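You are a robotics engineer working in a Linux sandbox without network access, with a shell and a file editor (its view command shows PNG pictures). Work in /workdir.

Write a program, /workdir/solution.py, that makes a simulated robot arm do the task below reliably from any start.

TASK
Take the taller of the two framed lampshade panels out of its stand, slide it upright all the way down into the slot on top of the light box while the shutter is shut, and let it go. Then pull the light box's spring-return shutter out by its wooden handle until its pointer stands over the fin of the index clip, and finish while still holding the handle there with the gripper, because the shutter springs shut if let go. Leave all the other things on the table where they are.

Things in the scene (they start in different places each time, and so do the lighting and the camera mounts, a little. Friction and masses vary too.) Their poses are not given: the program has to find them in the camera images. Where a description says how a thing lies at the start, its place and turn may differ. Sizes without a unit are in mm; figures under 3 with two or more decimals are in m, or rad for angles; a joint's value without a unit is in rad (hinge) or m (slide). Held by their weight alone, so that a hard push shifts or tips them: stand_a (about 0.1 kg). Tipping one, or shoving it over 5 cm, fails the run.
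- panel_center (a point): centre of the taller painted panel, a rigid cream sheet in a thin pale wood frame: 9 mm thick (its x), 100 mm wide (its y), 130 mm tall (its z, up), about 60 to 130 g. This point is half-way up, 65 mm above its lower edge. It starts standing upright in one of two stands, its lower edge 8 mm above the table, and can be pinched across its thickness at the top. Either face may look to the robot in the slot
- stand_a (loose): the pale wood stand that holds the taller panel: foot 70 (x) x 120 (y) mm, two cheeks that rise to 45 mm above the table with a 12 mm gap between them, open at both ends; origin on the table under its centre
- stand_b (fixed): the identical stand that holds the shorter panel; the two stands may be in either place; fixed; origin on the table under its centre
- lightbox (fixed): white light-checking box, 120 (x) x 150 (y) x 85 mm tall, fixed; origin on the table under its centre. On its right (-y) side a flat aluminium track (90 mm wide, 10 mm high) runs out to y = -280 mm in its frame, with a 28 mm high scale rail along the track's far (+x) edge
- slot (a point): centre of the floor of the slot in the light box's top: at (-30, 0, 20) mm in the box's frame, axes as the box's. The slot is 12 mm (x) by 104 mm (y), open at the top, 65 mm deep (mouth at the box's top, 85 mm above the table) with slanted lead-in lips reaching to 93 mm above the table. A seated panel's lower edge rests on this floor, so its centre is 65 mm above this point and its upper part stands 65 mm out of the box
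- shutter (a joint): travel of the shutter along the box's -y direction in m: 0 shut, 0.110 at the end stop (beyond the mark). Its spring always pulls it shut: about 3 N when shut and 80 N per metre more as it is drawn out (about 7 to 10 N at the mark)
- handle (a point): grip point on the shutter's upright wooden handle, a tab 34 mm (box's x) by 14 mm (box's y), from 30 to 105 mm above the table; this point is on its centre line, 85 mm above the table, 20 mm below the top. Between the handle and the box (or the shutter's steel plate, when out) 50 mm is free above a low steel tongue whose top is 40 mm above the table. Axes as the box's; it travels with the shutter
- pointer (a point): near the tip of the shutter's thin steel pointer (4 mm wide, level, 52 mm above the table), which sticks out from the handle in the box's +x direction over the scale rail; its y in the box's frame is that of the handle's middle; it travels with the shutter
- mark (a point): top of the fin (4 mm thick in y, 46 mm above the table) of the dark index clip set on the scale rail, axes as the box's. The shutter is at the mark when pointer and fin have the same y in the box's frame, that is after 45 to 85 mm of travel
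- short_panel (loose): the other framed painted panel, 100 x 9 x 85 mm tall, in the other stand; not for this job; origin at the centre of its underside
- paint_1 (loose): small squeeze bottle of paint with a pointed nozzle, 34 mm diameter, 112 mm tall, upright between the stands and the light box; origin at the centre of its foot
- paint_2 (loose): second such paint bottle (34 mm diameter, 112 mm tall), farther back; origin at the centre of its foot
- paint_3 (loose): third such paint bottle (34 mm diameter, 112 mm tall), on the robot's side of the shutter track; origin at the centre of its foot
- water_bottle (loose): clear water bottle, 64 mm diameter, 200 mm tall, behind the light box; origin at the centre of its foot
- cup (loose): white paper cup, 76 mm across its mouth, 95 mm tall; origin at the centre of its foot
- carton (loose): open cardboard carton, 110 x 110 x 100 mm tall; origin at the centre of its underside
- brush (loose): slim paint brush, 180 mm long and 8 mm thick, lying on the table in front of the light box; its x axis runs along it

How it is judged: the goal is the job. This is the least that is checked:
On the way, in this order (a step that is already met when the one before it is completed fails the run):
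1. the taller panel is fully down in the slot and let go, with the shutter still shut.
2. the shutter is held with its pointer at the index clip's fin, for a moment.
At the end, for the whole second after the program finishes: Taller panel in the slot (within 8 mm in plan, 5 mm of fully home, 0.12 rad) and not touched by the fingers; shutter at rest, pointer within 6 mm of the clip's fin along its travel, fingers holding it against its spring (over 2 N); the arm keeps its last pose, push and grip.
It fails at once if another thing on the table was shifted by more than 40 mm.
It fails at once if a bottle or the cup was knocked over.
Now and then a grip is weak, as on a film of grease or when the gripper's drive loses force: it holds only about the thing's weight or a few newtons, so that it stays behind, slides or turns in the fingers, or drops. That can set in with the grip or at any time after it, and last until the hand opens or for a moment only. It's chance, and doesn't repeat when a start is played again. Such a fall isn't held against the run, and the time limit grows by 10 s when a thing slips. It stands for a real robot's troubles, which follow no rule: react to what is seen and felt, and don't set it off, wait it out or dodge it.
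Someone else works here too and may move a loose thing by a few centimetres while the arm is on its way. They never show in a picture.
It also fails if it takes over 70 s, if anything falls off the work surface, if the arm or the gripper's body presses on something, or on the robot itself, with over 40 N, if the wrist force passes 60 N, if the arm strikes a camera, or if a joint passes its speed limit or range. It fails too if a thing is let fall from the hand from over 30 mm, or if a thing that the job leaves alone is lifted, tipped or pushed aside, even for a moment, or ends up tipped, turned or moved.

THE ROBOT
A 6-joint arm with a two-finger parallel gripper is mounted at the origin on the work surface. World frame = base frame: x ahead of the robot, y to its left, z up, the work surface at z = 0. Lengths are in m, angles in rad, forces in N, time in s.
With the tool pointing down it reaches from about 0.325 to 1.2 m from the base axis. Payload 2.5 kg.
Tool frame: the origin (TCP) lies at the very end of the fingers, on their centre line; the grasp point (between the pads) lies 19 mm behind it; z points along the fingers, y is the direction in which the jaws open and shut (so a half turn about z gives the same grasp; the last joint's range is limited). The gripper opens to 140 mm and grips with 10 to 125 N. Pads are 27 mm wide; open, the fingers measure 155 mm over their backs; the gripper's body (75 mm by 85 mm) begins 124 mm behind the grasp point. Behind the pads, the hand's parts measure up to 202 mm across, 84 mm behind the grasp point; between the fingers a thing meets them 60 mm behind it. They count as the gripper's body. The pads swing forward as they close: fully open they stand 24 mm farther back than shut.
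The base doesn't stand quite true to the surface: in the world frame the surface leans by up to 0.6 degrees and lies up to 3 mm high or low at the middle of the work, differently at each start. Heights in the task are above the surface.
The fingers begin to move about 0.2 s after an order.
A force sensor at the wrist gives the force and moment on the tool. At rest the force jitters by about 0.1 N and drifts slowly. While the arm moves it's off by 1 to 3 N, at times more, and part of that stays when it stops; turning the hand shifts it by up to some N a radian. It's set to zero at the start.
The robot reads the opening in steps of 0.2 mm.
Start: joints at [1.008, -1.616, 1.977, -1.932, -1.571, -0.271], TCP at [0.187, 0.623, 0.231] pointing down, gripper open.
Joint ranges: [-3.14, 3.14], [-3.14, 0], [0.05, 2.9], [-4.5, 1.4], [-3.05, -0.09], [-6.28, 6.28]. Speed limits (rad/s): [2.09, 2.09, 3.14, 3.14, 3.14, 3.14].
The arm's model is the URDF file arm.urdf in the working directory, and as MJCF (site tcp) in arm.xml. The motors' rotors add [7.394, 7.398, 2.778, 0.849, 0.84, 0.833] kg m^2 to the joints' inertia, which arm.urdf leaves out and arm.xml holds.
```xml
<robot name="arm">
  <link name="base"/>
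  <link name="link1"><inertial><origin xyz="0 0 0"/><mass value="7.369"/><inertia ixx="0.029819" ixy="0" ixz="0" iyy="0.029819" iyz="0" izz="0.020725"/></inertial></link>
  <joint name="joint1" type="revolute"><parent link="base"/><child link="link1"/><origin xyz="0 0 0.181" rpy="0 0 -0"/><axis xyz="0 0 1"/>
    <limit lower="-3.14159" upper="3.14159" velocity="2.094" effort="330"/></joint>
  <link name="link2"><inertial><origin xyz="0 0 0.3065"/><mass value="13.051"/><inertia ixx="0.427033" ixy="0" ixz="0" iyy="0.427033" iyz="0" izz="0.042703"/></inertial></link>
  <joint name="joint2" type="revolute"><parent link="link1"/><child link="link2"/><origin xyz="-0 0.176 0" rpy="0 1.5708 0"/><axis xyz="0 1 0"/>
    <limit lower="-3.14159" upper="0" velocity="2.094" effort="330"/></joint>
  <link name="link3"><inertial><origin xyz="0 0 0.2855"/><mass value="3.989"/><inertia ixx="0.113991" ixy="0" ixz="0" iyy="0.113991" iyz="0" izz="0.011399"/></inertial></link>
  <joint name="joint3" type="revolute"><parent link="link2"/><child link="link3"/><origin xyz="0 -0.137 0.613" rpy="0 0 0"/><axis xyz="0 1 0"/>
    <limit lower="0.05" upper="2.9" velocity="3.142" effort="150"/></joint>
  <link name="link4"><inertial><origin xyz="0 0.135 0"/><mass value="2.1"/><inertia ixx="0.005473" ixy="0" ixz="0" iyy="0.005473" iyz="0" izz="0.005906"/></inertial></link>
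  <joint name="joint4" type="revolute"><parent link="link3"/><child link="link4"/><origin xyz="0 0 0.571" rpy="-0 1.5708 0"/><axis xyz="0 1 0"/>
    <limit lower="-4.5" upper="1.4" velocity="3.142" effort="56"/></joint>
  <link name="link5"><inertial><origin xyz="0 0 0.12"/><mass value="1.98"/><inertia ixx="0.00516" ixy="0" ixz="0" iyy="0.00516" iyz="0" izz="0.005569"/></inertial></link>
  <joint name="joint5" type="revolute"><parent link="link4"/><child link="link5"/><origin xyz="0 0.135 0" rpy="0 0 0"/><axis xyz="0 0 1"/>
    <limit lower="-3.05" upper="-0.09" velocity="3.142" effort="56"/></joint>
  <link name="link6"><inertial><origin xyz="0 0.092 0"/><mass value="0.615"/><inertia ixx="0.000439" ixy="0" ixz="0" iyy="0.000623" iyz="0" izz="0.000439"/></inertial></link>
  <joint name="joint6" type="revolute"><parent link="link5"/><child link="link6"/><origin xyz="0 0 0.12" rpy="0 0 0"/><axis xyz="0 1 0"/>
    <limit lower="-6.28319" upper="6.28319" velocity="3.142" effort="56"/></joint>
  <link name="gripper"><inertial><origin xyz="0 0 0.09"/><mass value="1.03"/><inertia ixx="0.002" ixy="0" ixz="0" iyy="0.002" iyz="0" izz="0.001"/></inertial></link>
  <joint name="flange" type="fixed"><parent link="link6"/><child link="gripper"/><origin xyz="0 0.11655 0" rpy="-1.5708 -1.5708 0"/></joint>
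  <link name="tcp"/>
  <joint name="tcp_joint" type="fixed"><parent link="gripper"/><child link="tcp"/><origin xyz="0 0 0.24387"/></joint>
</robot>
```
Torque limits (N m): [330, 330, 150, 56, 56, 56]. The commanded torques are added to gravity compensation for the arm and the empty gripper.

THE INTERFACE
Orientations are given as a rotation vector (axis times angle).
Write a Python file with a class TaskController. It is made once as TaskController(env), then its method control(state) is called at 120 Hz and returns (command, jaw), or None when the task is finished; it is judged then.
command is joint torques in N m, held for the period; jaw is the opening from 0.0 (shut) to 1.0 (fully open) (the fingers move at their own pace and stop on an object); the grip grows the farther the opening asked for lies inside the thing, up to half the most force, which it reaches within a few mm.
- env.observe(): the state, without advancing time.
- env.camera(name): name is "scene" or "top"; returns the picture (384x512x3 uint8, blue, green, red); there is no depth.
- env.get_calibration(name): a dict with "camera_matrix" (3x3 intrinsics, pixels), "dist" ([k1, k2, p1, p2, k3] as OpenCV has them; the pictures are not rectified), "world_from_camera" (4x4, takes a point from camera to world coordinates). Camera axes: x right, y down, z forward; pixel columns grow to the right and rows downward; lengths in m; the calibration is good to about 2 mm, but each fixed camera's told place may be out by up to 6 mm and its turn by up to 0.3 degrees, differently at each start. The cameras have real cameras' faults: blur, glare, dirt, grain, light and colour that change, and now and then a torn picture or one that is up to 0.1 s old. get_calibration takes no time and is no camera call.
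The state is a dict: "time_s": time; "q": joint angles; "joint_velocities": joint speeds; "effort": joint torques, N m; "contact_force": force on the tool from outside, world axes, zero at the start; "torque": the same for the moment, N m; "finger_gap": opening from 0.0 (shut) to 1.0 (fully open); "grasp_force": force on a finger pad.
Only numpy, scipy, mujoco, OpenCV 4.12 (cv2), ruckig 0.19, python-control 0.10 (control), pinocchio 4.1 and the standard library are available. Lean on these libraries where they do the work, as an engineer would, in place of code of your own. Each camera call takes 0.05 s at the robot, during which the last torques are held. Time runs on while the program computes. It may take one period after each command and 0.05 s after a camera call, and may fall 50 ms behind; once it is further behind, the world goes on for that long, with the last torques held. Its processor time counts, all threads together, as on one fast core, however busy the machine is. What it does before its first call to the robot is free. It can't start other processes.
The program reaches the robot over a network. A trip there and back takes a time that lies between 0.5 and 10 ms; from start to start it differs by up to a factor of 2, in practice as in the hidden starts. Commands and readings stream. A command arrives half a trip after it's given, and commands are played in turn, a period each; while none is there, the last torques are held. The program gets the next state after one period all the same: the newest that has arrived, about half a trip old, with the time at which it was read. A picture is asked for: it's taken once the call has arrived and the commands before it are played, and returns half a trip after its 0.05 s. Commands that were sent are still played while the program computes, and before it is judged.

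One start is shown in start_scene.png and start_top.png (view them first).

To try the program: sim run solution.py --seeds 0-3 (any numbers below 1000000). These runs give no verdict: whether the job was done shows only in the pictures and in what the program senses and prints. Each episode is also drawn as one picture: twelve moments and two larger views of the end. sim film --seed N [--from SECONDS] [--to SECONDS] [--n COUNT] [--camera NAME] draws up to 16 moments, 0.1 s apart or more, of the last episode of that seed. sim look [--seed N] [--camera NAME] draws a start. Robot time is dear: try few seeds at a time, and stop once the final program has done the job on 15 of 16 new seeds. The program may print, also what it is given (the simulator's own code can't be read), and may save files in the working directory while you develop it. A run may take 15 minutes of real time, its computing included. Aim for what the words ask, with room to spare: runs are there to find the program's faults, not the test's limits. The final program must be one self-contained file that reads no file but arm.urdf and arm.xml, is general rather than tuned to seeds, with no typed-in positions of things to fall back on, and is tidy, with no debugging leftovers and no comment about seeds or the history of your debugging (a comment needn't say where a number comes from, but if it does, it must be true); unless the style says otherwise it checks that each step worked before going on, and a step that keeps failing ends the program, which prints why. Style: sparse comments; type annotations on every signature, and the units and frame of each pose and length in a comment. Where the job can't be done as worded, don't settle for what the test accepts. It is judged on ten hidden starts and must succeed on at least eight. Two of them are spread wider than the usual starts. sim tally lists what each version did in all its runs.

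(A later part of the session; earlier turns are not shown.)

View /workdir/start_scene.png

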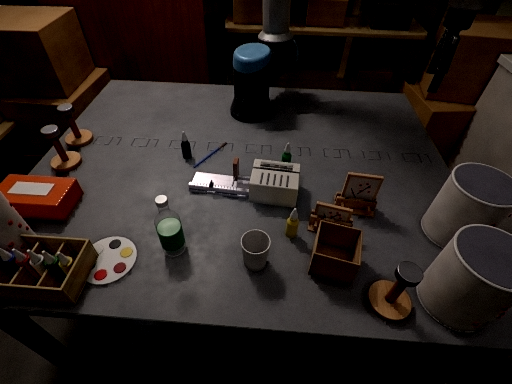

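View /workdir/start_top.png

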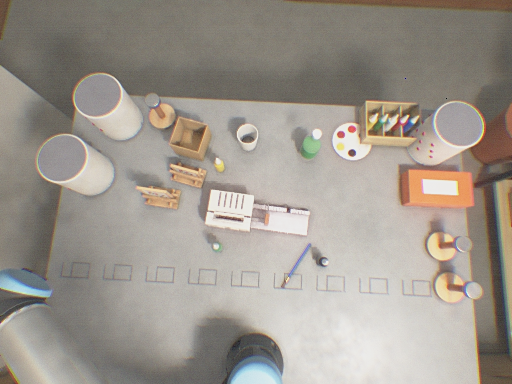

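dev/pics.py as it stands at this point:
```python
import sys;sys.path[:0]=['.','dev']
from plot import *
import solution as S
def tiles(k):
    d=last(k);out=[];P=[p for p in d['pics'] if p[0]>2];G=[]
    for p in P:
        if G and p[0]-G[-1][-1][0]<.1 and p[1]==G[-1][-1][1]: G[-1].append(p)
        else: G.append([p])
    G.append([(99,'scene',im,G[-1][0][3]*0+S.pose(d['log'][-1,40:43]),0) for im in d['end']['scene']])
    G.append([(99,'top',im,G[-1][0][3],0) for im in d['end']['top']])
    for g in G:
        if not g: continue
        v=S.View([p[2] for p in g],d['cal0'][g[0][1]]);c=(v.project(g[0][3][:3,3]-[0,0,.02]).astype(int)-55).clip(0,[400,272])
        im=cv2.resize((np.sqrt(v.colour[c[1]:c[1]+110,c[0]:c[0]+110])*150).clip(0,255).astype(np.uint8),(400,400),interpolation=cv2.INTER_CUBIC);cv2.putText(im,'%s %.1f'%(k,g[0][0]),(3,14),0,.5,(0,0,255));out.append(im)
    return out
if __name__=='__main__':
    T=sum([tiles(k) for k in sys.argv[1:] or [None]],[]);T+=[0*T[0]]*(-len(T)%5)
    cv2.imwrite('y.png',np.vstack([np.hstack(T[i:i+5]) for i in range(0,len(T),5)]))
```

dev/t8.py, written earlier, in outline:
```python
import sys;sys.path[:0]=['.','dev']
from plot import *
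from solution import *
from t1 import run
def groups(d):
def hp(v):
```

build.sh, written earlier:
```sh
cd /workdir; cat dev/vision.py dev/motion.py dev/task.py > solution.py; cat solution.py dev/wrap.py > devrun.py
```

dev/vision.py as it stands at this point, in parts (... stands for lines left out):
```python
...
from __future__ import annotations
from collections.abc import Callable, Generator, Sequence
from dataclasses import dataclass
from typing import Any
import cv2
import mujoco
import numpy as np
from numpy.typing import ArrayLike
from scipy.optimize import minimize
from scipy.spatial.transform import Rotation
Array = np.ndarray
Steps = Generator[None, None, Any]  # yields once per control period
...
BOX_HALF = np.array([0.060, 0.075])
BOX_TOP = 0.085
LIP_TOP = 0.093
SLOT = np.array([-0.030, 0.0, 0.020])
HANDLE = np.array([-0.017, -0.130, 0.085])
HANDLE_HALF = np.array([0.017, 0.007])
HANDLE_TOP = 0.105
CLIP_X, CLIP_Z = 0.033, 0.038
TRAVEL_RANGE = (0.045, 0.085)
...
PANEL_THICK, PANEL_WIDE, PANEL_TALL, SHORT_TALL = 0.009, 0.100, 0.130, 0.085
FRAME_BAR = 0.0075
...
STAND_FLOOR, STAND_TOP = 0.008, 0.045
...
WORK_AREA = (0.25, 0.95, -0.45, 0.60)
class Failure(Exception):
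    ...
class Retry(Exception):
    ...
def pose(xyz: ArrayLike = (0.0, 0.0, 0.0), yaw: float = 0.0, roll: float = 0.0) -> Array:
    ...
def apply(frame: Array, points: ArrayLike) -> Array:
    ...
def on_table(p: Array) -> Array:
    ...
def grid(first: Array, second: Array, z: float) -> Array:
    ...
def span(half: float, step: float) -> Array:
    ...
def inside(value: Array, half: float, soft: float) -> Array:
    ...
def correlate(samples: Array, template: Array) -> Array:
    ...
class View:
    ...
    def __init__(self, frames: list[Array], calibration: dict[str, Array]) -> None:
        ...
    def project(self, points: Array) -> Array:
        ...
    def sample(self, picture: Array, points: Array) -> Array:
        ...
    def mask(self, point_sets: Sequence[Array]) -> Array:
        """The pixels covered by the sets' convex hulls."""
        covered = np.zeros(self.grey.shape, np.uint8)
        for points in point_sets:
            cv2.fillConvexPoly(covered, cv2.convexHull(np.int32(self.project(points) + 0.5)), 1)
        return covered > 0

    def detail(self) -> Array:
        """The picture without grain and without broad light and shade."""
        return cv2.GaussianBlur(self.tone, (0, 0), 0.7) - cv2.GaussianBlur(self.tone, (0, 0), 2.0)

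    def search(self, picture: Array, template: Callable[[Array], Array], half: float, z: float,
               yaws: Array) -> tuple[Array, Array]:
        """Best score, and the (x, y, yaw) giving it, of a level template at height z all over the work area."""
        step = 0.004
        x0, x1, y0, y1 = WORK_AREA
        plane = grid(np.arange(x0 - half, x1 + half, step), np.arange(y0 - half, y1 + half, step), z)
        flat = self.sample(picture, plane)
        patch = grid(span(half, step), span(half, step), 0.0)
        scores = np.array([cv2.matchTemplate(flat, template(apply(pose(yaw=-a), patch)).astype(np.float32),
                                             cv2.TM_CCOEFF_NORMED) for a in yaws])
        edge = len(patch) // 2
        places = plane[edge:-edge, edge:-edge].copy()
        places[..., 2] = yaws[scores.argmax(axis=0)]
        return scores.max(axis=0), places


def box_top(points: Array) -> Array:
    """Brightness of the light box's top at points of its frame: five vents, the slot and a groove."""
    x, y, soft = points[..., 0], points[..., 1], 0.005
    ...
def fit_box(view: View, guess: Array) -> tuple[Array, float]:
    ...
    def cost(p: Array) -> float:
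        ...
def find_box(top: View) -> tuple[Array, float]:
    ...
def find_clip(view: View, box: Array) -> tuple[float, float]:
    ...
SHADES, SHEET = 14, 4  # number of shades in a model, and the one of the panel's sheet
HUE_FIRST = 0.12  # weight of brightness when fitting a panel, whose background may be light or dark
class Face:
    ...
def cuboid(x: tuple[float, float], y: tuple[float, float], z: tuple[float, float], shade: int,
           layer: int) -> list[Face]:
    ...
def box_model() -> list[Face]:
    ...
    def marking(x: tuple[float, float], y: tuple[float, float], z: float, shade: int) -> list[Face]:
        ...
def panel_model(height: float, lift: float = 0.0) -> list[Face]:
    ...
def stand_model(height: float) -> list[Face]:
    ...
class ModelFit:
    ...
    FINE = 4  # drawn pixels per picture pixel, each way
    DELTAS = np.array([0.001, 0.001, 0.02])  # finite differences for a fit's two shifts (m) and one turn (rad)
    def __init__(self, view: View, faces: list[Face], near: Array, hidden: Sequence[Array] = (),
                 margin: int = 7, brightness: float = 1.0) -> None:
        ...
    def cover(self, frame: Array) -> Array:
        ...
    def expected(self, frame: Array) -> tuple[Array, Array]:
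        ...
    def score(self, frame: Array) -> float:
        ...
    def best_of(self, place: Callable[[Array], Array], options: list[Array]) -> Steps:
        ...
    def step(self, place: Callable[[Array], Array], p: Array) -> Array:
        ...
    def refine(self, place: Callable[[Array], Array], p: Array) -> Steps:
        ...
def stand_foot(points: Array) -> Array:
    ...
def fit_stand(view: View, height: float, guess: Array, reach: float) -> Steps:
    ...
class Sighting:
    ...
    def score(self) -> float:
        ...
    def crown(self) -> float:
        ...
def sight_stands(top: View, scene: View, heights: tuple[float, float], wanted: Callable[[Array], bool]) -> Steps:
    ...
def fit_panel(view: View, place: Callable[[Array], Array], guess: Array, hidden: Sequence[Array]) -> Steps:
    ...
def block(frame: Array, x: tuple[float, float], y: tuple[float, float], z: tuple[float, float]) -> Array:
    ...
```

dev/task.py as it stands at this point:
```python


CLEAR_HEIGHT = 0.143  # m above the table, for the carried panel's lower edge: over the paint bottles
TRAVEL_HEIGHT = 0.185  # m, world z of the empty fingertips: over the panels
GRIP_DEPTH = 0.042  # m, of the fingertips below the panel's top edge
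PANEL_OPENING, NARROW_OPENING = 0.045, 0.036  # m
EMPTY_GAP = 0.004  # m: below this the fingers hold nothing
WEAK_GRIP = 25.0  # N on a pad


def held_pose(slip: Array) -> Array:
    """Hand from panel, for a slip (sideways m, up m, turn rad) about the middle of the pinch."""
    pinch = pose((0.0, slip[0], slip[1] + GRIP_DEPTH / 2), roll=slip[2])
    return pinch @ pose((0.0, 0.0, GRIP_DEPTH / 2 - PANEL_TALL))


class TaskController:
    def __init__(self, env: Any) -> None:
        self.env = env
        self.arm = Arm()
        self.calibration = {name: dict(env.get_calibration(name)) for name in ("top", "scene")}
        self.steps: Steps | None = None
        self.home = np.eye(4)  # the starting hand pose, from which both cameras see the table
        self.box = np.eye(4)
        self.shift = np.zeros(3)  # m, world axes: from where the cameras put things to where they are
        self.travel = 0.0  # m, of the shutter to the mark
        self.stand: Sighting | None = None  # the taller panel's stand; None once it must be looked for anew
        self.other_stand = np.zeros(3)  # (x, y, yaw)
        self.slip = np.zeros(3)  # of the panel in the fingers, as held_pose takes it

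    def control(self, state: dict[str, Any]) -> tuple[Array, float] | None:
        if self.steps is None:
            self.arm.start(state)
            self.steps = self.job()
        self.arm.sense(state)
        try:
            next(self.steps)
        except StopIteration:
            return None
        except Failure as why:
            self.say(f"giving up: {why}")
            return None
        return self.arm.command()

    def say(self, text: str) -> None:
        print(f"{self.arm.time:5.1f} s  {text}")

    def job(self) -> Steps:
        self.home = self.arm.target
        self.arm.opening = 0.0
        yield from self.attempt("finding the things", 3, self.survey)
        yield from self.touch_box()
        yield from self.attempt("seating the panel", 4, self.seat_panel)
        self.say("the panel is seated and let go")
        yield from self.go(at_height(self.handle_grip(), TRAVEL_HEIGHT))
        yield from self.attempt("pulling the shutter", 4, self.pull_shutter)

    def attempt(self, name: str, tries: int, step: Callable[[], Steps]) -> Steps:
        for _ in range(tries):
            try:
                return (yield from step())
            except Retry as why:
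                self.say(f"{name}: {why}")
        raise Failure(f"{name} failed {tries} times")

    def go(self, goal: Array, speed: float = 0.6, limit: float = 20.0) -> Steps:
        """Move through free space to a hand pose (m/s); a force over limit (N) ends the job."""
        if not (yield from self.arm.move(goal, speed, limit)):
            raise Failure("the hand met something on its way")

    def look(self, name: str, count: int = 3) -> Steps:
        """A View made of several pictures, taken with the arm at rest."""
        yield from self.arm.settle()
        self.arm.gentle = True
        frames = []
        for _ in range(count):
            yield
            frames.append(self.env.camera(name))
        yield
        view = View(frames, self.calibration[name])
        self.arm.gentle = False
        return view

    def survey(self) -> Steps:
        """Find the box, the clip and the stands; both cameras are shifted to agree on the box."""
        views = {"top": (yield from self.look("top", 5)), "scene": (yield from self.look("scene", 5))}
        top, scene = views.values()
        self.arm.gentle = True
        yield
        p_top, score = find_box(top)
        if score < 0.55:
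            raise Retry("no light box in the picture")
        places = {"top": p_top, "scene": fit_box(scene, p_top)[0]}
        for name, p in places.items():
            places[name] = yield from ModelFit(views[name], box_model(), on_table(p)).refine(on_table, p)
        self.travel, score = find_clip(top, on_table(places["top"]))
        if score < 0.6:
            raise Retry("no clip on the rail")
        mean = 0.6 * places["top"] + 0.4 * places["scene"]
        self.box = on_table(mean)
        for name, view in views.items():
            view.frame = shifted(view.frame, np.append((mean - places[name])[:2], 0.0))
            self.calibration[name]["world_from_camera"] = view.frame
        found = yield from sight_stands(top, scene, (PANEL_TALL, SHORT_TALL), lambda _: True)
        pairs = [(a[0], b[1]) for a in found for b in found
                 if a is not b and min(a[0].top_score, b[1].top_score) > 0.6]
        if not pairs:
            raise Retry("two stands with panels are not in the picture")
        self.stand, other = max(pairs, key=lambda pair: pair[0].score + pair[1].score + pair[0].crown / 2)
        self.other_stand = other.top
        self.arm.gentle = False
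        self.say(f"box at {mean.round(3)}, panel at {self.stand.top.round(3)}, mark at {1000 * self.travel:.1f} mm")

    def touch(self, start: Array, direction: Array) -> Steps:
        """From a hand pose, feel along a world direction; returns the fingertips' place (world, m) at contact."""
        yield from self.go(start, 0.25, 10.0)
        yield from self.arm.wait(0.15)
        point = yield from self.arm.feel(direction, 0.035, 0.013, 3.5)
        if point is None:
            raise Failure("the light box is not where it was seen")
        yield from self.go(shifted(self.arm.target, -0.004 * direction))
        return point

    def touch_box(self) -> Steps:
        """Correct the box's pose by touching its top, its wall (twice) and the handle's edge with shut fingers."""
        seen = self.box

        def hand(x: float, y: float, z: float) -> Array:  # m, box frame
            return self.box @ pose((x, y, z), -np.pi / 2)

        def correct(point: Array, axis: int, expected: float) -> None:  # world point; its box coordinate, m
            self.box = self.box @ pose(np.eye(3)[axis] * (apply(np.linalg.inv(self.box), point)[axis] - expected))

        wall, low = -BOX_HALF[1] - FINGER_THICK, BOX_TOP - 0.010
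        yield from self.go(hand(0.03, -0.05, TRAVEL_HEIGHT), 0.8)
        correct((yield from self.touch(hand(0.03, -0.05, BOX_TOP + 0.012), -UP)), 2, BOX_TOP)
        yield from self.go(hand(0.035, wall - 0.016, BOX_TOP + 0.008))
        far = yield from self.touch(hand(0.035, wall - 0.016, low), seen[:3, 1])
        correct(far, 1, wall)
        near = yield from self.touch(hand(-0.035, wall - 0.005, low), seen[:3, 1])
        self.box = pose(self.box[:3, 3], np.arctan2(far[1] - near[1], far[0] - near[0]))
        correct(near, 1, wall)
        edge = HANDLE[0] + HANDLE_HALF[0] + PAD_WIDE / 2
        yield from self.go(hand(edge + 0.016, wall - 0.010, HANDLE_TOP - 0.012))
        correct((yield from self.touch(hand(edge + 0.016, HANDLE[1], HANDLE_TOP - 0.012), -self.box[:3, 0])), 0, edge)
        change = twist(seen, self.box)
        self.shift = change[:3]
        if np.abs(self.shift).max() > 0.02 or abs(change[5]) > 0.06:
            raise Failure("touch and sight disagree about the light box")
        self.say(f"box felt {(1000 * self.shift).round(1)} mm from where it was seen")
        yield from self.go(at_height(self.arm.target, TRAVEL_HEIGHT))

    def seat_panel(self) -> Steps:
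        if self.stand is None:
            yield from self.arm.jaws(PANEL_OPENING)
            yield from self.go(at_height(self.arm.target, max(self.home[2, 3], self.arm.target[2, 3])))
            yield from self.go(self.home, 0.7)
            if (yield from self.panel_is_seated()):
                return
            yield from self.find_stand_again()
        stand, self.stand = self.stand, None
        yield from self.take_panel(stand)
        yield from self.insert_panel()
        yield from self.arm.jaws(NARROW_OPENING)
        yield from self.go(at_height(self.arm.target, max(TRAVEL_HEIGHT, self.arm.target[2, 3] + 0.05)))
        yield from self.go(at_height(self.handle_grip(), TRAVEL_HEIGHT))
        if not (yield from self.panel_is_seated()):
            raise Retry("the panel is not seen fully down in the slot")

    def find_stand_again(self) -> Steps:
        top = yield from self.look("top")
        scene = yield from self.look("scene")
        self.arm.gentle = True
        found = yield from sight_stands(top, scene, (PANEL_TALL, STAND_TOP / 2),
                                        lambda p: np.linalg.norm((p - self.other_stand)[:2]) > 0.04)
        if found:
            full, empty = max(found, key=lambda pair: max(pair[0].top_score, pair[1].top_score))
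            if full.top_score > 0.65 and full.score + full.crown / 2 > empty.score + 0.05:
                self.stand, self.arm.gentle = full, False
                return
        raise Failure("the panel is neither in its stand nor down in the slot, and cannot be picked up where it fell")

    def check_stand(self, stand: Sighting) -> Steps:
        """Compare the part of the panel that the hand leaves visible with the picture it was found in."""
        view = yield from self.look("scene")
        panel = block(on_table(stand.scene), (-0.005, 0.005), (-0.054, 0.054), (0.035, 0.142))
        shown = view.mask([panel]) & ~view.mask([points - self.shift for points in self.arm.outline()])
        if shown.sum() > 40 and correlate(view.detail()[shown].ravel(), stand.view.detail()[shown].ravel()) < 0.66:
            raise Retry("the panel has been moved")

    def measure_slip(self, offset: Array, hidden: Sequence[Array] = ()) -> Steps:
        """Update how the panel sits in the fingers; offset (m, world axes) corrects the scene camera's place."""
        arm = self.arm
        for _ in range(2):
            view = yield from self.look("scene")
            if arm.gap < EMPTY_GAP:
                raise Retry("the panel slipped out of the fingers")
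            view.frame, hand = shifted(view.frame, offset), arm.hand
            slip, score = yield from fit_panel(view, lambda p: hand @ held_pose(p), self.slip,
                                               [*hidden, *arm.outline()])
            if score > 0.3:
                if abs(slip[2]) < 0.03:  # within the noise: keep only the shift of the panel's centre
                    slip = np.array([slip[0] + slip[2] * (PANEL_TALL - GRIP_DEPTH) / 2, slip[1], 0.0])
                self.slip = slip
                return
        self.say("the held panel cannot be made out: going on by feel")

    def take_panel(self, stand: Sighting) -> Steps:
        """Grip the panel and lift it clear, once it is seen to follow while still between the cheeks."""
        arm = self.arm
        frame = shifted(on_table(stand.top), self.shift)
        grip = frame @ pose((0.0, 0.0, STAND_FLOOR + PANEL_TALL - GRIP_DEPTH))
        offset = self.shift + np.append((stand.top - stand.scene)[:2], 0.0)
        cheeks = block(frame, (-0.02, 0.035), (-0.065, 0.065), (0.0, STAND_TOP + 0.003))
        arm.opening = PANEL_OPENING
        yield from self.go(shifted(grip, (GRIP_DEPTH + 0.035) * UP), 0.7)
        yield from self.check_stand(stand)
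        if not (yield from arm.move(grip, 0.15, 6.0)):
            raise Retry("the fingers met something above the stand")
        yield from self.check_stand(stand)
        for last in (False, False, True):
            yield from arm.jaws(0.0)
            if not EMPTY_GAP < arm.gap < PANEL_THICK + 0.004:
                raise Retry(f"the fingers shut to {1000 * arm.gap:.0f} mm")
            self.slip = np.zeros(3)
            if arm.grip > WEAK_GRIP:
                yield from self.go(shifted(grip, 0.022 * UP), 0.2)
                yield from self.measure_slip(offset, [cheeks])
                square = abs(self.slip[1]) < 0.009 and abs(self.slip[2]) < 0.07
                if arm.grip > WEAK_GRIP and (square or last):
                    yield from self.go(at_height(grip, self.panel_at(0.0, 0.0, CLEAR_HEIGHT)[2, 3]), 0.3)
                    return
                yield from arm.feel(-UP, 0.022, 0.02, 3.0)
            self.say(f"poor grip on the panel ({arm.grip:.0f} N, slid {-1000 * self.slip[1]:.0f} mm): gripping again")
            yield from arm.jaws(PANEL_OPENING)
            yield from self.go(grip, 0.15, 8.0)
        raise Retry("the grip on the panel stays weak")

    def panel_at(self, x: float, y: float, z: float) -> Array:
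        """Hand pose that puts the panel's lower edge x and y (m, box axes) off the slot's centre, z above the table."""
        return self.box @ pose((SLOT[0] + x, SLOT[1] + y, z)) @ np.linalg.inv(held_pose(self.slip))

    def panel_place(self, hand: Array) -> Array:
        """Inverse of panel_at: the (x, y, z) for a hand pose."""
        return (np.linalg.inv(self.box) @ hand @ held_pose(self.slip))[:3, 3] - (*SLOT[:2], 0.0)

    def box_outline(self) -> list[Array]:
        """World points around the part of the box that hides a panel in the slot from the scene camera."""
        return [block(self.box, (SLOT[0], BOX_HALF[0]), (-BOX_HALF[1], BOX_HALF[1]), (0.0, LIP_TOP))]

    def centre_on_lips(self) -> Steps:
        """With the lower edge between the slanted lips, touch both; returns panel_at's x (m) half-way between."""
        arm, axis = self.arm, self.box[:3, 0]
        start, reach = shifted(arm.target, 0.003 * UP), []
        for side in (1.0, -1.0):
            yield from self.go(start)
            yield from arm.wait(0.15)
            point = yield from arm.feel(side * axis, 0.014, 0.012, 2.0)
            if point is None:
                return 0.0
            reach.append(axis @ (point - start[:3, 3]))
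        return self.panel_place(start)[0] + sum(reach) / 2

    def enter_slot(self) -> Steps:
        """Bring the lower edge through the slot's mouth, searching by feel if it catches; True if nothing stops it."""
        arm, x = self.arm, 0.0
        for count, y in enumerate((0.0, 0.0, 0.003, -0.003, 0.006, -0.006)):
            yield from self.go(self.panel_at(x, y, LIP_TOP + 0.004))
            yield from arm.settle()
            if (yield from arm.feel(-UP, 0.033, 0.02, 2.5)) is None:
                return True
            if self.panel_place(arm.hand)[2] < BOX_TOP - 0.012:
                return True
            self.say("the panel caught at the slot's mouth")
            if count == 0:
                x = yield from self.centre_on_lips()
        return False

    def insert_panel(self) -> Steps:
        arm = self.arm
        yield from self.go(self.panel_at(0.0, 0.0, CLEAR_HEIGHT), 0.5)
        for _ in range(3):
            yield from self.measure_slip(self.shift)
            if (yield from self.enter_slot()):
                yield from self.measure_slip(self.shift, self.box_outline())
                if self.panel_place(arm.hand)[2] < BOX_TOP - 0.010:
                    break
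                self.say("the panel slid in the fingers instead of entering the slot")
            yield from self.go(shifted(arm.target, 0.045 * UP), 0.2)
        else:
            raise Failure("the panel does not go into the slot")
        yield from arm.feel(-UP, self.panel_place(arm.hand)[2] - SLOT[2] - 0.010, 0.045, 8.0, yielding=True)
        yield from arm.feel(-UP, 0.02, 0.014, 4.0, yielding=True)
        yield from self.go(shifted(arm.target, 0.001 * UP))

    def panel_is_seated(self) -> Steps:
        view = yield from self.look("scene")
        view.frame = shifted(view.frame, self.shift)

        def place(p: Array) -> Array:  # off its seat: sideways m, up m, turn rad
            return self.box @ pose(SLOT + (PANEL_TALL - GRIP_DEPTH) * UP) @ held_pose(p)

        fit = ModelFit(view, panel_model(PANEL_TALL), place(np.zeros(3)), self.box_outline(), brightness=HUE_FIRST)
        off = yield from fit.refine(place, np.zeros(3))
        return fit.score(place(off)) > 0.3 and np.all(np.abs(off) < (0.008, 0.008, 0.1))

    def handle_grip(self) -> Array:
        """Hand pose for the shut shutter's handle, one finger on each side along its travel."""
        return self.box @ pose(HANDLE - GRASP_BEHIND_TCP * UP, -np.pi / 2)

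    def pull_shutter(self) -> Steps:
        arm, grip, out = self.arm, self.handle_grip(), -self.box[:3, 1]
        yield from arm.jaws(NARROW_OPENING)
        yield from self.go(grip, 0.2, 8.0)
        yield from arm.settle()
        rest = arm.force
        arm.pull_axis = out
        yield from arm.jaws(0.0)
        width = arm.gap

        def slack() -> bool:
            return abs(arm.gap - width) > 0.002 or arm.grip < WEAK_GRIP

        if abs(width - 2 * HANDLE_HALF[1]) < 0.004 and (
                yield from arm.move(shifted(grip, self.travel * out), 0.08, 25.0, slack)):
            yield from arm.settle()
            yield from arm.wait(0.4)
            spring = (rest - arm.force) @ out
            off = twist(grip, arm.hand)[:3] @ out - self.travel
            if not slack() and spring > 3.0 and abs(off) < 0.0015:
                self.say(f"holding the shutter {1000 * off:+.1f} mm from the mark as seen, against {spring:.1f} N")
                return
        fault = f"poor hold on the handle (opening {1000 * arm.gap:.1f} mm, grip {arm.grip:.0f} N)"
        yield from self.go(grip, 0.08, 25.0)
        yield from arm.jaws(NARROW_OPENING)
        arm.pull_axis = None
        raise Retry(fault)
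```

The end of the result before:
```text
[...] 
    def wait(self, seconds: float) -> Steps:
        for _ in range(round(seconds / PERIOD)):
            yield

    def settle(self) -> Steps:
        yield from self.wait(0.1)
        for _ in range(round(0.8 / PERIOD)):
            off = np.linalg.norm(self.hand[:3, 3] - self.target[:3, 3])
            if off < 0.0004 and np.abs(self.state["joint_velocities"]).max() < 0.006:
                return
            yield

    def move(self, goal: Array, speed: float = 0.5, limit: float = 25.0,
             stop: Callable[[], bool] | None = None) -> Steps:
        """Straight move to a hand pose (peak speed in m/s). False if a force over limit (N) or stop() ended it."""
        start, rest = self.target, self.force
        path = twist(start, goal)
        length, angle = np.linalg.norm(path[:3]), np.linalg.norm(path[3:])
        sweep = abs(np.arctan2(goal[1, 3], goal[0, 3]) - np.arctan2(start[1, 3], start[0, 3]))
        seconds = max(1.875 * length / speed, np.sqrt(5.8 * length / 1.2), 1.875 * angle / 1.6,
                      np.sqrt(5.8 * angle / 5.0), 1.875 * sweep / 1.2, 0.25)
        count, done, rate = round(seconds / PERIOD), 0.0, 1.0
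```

```bash
cd /workdir; sim run solution.py --seeds 1000-1007 | grep -v printed | sed 's/peaks.*limit)://'
```

```text
seed 1000: ran (39.23 s, 0.12 s of it while the program computed)
   {'wrist_N': 13.78, 'joint_speed': 0.75}
      2.7 s  box at [ 0.492 -0.048 -0.123], panel at [0.589 0.386 0.191], mark at 76.0 mm
     14.1 s  box felt [-0.8  1.  -1.4] mm from where it was seen
     32.0 s  the panel is seated and let go
     37.9 s  holding the shutter +0.1 mm from the mark as seen, against 9.2 N
seed 1001: ran (37.95 s, 0.12 s of it while the program computed)
   {'wrist_N': 11.11, 'joint_speed': 0.69}
      2.6 s  box at [ 0.605 -0.018  0.142], panel at [ 0.432  0.168 -0.614], mark at 73.8 mm
     13.9 s  box felt [ 1.1  2.2 -2.5] mm from where it was seen
     31.6 s  the panel is seated and let go
     36.6 s  holding the shutter +0.2 mm from the mark as seen, against 9.4 N
seed 1002: ran (37.56 s, 0.06 s of it while the program computed)
   {'wrist_N': 11.58, 'joint_speed': 0.72}
      2.6 s  box at [ 0.546 -0.039 -0.044], panel at [0.429 0.273 0.29 ], mark at 63.5 mm
     13.8 s  box felt [-0.  2.  1.] mm from where it was seen
     31.5 s  the panel is seated and let go
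     36.2 s  holding the shutter +0.1 mm from the mark as seen, against 8.6 N
seed 1003: ran (36.18 s, 0.07 s of it while the program computed)
   {'wrist_N': 11.22, 'joint_speed': 0.72}
      2.4 s  box at [0.51  0.007 0.062], panel at [ 0.403  0.252 -0.057], mark at 56.5 mm
     13.0 s  box felt [ 2.1 -2.2 -0.1] mm from where it was seen
     30.3 s  the panel is seated and let go
     34.9 s  holding the shutter +0.1 mm from the mark as seen, against 7.7 N
seed 1004: ran (37.04 s, 0.07 s of it while the program computed)
   {'wrist_N': 9.28, 'joint_speed': 0.69}
      2.7 s  box at [ 0.63  -0.003 -0.044], panel at [0.548 0.255 0.031], mark at 49.5 mm
     13.9 s  box felt [ 1.4  3.5 -1.3] mm from where it was seen
     31.2 s  the panel is seated and let go
     35.7 s  holding the shutter +0.2 mm from the mark as seen, against 7.4 N
seed 1005: ran (36.78 s, 0.07 s of it while the program computed)
   {'wrist_N': 9.92, 'joint_speed': 0.69}
      2.4 s  box at [ 0.639 -0.026  0.051], panel at [ 0.454  0.193 -0.304], mark at 44.5 mm
     14.0 s  box felt [ 0.6  5.6 -2.7] mm from where it was seen
     31.1 s  the panel is seated and let go
     35.5 s  holding the shutter +0.2 mm from the mark as seen, against 6.9 N
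seed 1006: ran (39.55 s, 0.08 s of it while the program computed)
   {'wrist_N': 10.3, 'joint_speed': 0.73}
      2.9 s  box at [ 0.59  -0.108 -0.104], panel at [0.55  0.33  0.417], mark at 70.8 mm
     14.0 s  box felt [ 1.6 -1.2 -0.6] mm from where it was seen
     32.5 s  the panel is seated and let go
     38.2 s  holding the shutter +0.1 mm from the mark as seen, against 8.7 N
seed 1007: ran (50.63 s, 0.07 s of it while the program computed)
   {'wrist_N': 11.62, 'joint_speed': 0.69}
      2.5 s  box at [ 0.533  0.06  -0.12 ], panel at [0.617 0.272 0.167], mark at 50.5 mm
     13.6 s  box felt [ 0.7  1.7 -1.5] mm from where it was seen
     18.4 s  seating the panel: the panel has been moved
     31.4 s  poor grip on the panel (4 N, slid 24 mm): gripping again
     44.8 s  the panel is seated and let go
     49.3 s  holding the shutter +0.2 mm from the mark as seen, against 7.2 N
seed 1000 drawn, picture: /workdir/pics/film_71_1000.png
seed 1001 drawn, picture: /workdir/pics/film_71_1001.png
seed 1002 drawn, picture: /workdir/pics/film_71_1002.png
seed 1003 drawn, picture: /workdir/pics/film_71_1003.png
seed 1004 drawn, picture: /workdir/pics/film_71_1004.png
seed 1005 drawn, picture: /workdir/pics/film_71_1005.png
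seed 1006 drawn, picture: /workdir/pics/film_71_1006.png
seed 1007 drawn, picture: /workdir/pics/film_71_1007.png
8 run
```

View /workdir/pics/film_71_1007.png

```bash
cd /workdir; sim film --seed 1007 --from 14.5 --to 20.5 --n 12 --camera scene
```

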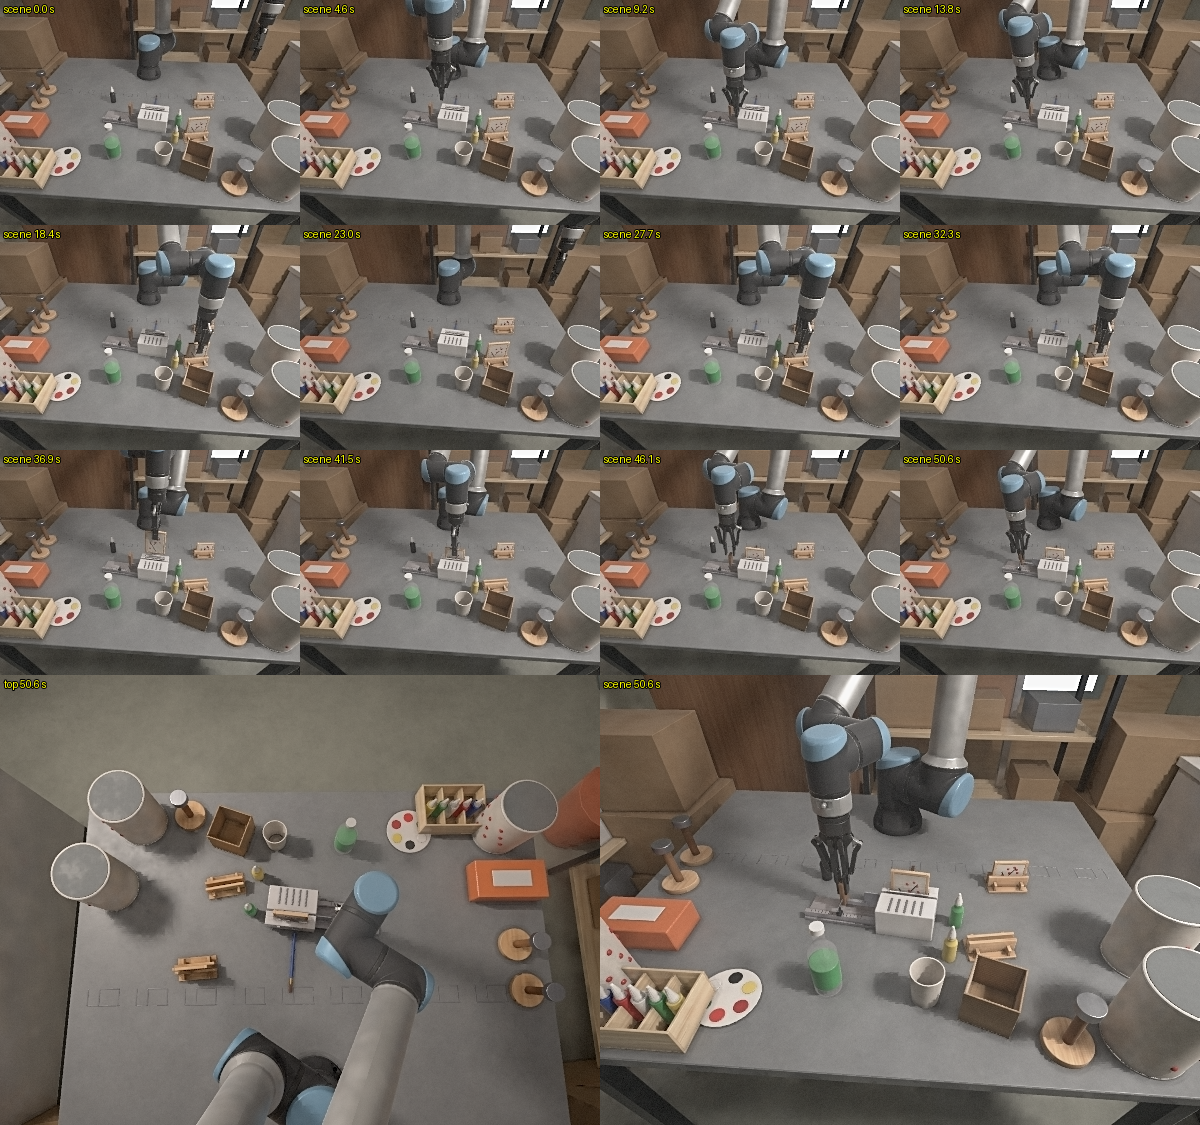

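```text
picture: /workdir/pics/part_0_1007.png
```

View /workdir/pics/part_0_1007.png

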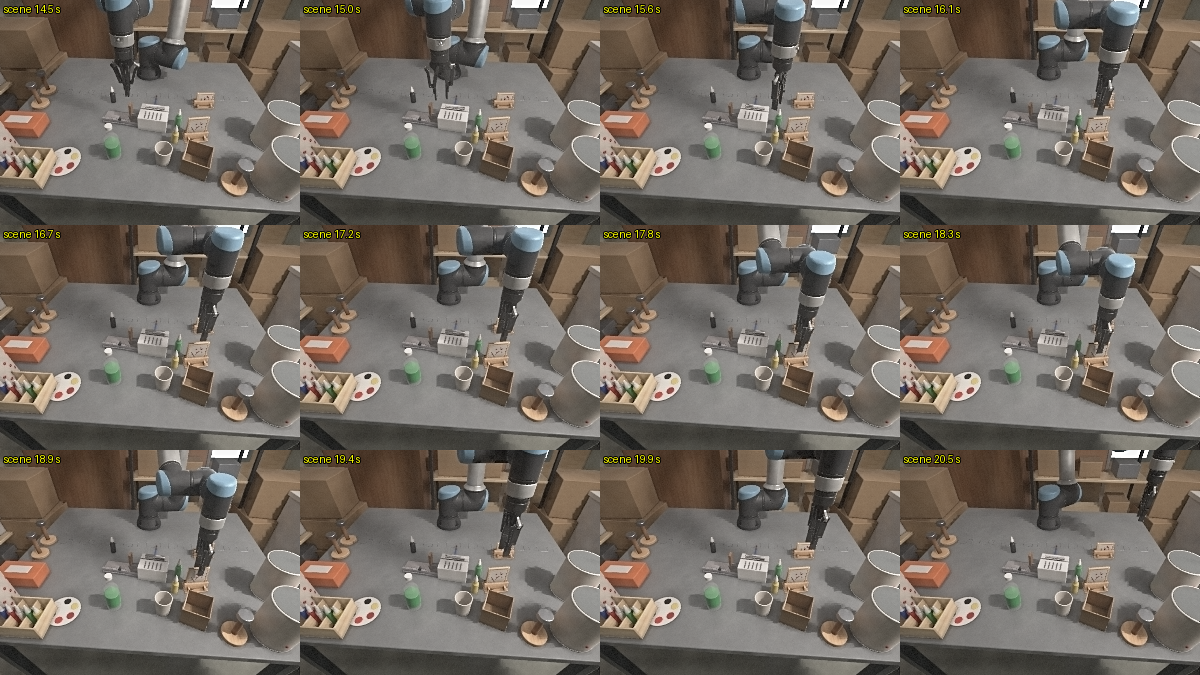

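```bash
cd /workdir; cat devrun.py - > t.py <<'E'
_T=TaskController
class TaskController(_T):
    n=0
    def check_stand(s,st):
        s.n+=1
        try: yield from super().check_stand(st)
        except Retry as e: print(e)
        if s.n==2: raise Failure('enough')
E
sim run t.py --seeds 1007 | grep -e moved -e log; python dev/pics.py; cat > dev/t10.py <<'E'
import sys;sys.path[:0]=['.','dev']
from t8 import *
def feats(v):
    d=v.detail();l=np.log(v.colour+.1);dl=cv2.GaussianBlur(l,(0,0),.7)-cv2.GaussianBlur(l,(0,0),2)
    n=d/(np.sqrt(cv2.GaussianBlur((d**2).mean(-1),(0,0),2))[...,None]+.005)
    return d,dl,n,dl-.7*dl.mean(-1,keepdims=True)
R=[]
for fn in sorted(glob.glob('data/r[0-9]*.pkl')+glob.glob('data/b2/r*.pkl'),key=os.path.getmtime):
    d=pickle.load(open(fn,'rb'));G=groups(d);cal=d['vars']['calibration']['scene'];sh=d['vars']['shift']
    if fn in('data/r33424.pkl','data/r34722.pkl'): continue
    V=lambda g:View([p[2] for p in g],cal);v0=V(G[1]);p=np.array(d['text'][0][1].split('panel at [')[1].split(']')[0].split(),float)
    p,_=run(fit_stand(v0,.13,p,.006))
    for g in G[2:4]:
        v=V(g);a=Arm();a.hand=g[1][3];a.gap=g[0][4];o=[]
        for grow in(1,5):
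          m=v.mask([block(on_table(p),(-.005,.005),(-.054,.054),(.035,.142))])&(cv2.dilate(v.mask([h-sh for h in a.outline()]).astype(np.uint8),np.ones((grow,grow)))==0)
          for A,B in zip(feats(v0),feats(v)):
            A=np.pad(A,((8,8),(8,8),(0,0)));yy,xx=np.nonzero(m)
            S=np.array([[correlate(A[yy+i,xx+j].ravel(),B[m].ravel()) for j in range(17)] for i in range(17)]);s0=S[8,8];S[6:11,6:11]=0;o+=[s0,S.max()]
        R.append(o)
R=np.array(R);print(R[-2:]);print('min same',R[:,::2].min(0),'max moved',R[:,1::2].max(0))
E
python dev/t10.py
```

View /workdir/y.png

```text
    the panel has been moved
    log 32998
[[0.86 0.22 0.86 0.21 0.86 0.3  0.88 0.25 0.85 0.21 0.86 0.2  0.85 0.29 0.87 0.23]
 [0.66 0.24 0.67 0.24 0.63 0.29 0.74 0.28 0.67 0.3  0.69 0.3  0.63 0.34 0.76 0.33]]
min same [0.66 0.67 0.63 0.74 0.67 0.69 0.63 0.76] max moved [0.59 0.54 0.52 0.52 0.6  0.57 0.57 0.6 ]
```

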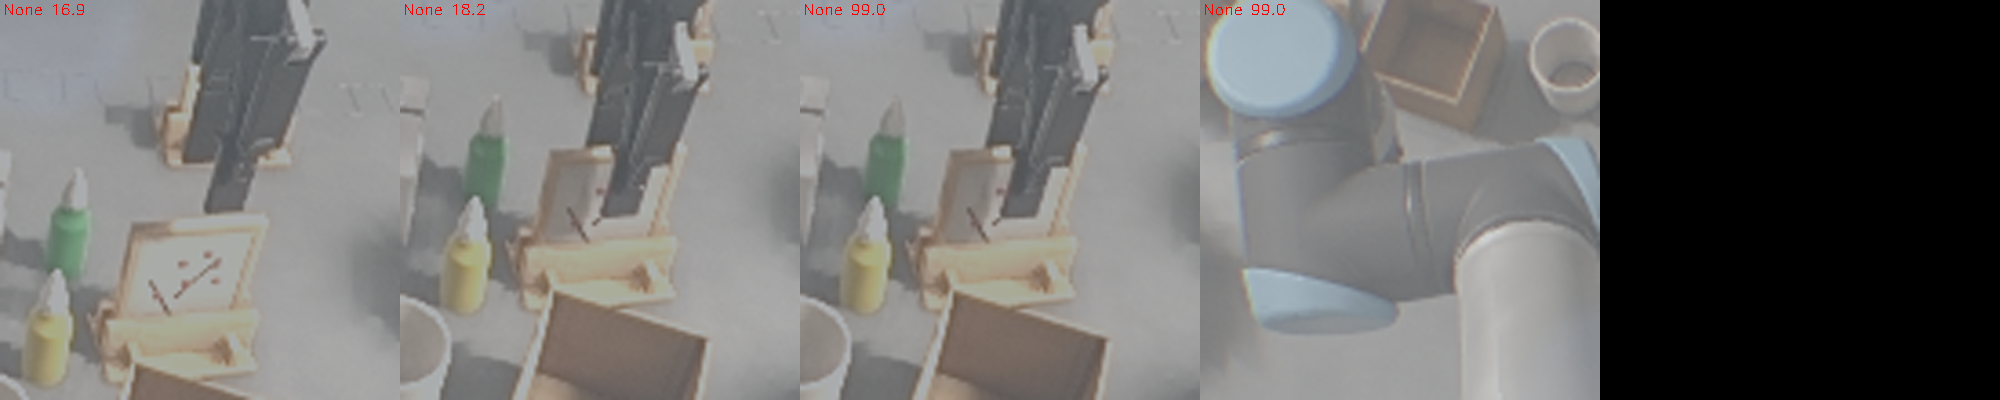

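```bash
cd /workdir; python - <<'E'
s=open('dev/vision.py').read()
a=s.index("    def detail(");b=s.index("    def search(")
s=s[:a]+'''    def detail(self) -> Array:
        """The picture without grain and with light and shade played down."""
        log = np.log(self.colour + 0.1)
        hue = log - 0.7 * log.mean(axis=-1, keepdims=True)
        return cv2.GaussianBlur(hue, (0, 0), 0.7) - cv2.GaussianBlur(hue, (0, 0), 2.0)

    def unmoved_since(self, earlier: View, shown: Array) -> bool:
        """Whether the pixels of the mask `shown` match an earlier picture, and do so best unshifted."""
        reach = 16  # pixels
        mask = shown.astype(np.uint8)
        x, y, w, h = cv2.boundingRect(mask)
        around = np.pad(earlier.detail(), ((reach, reach), (reach, reach), (0, 0)), mode="reflect")
        scores = cv2.matchTemplate(around[y:y + h + 2 * reach, x:x + w + 2 * reach], self.detail()[y:y + h, x:x + w],
                                   cv2.TM_CCORR_NORMED, mask=mask[y:y + h, x:x + w])
        best = np.unravel_index(np.nan_to_num(scores, posinf=0.0).argmax(), scores.shape)
        return bool(scores[best] > 0.45 and np.abs(np.subtract(best, reach)).max() <= 1)

'''+s[b:]
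open('dev/vision.py','w').write(s)
s=open('dev/task.py').read()
s=s.replace("correlate(view.detail()[shown].ravel(), stand.view.detail()[shown].ravel()) < 0.66","not view.unmoved_since(stand.view, shown)")
open('dev/task.py','w').write(s)
s=open('dev/t10.py').read()
s=s[:s.index("        for grow")]+'''        m=v.mask([block(on_table(p),(-.005,.005),(-.054,.054),(.035,.142))])&~v.mask([h-sh for h in a.outline()])
        t=time.time();o=[v.unmoved_since(v0,m)];t=time.time()-t;c=v.colour
        for sft in[(0,3),(0,-6),(0,9),(2,0),(-3,0),(5,0),(-9,0),(4,7),(-6,-12),(0,18)]:
            v.colour=np.roll(c,sft,(0,1));o.append(v.unmoved_since(v0,m))
        R.append(o)
print(len(R),np.sum(R,0),t)
'''
open('dev/t10.py','w').write("import time\n"+s)
E
sh dev/build.sh; OMP_NUM_THREADS=1 python dev/t10.py
```

```text
46 [46  0  0  0  0  0  0  0  0  0  0] 0.06969475746154785
```

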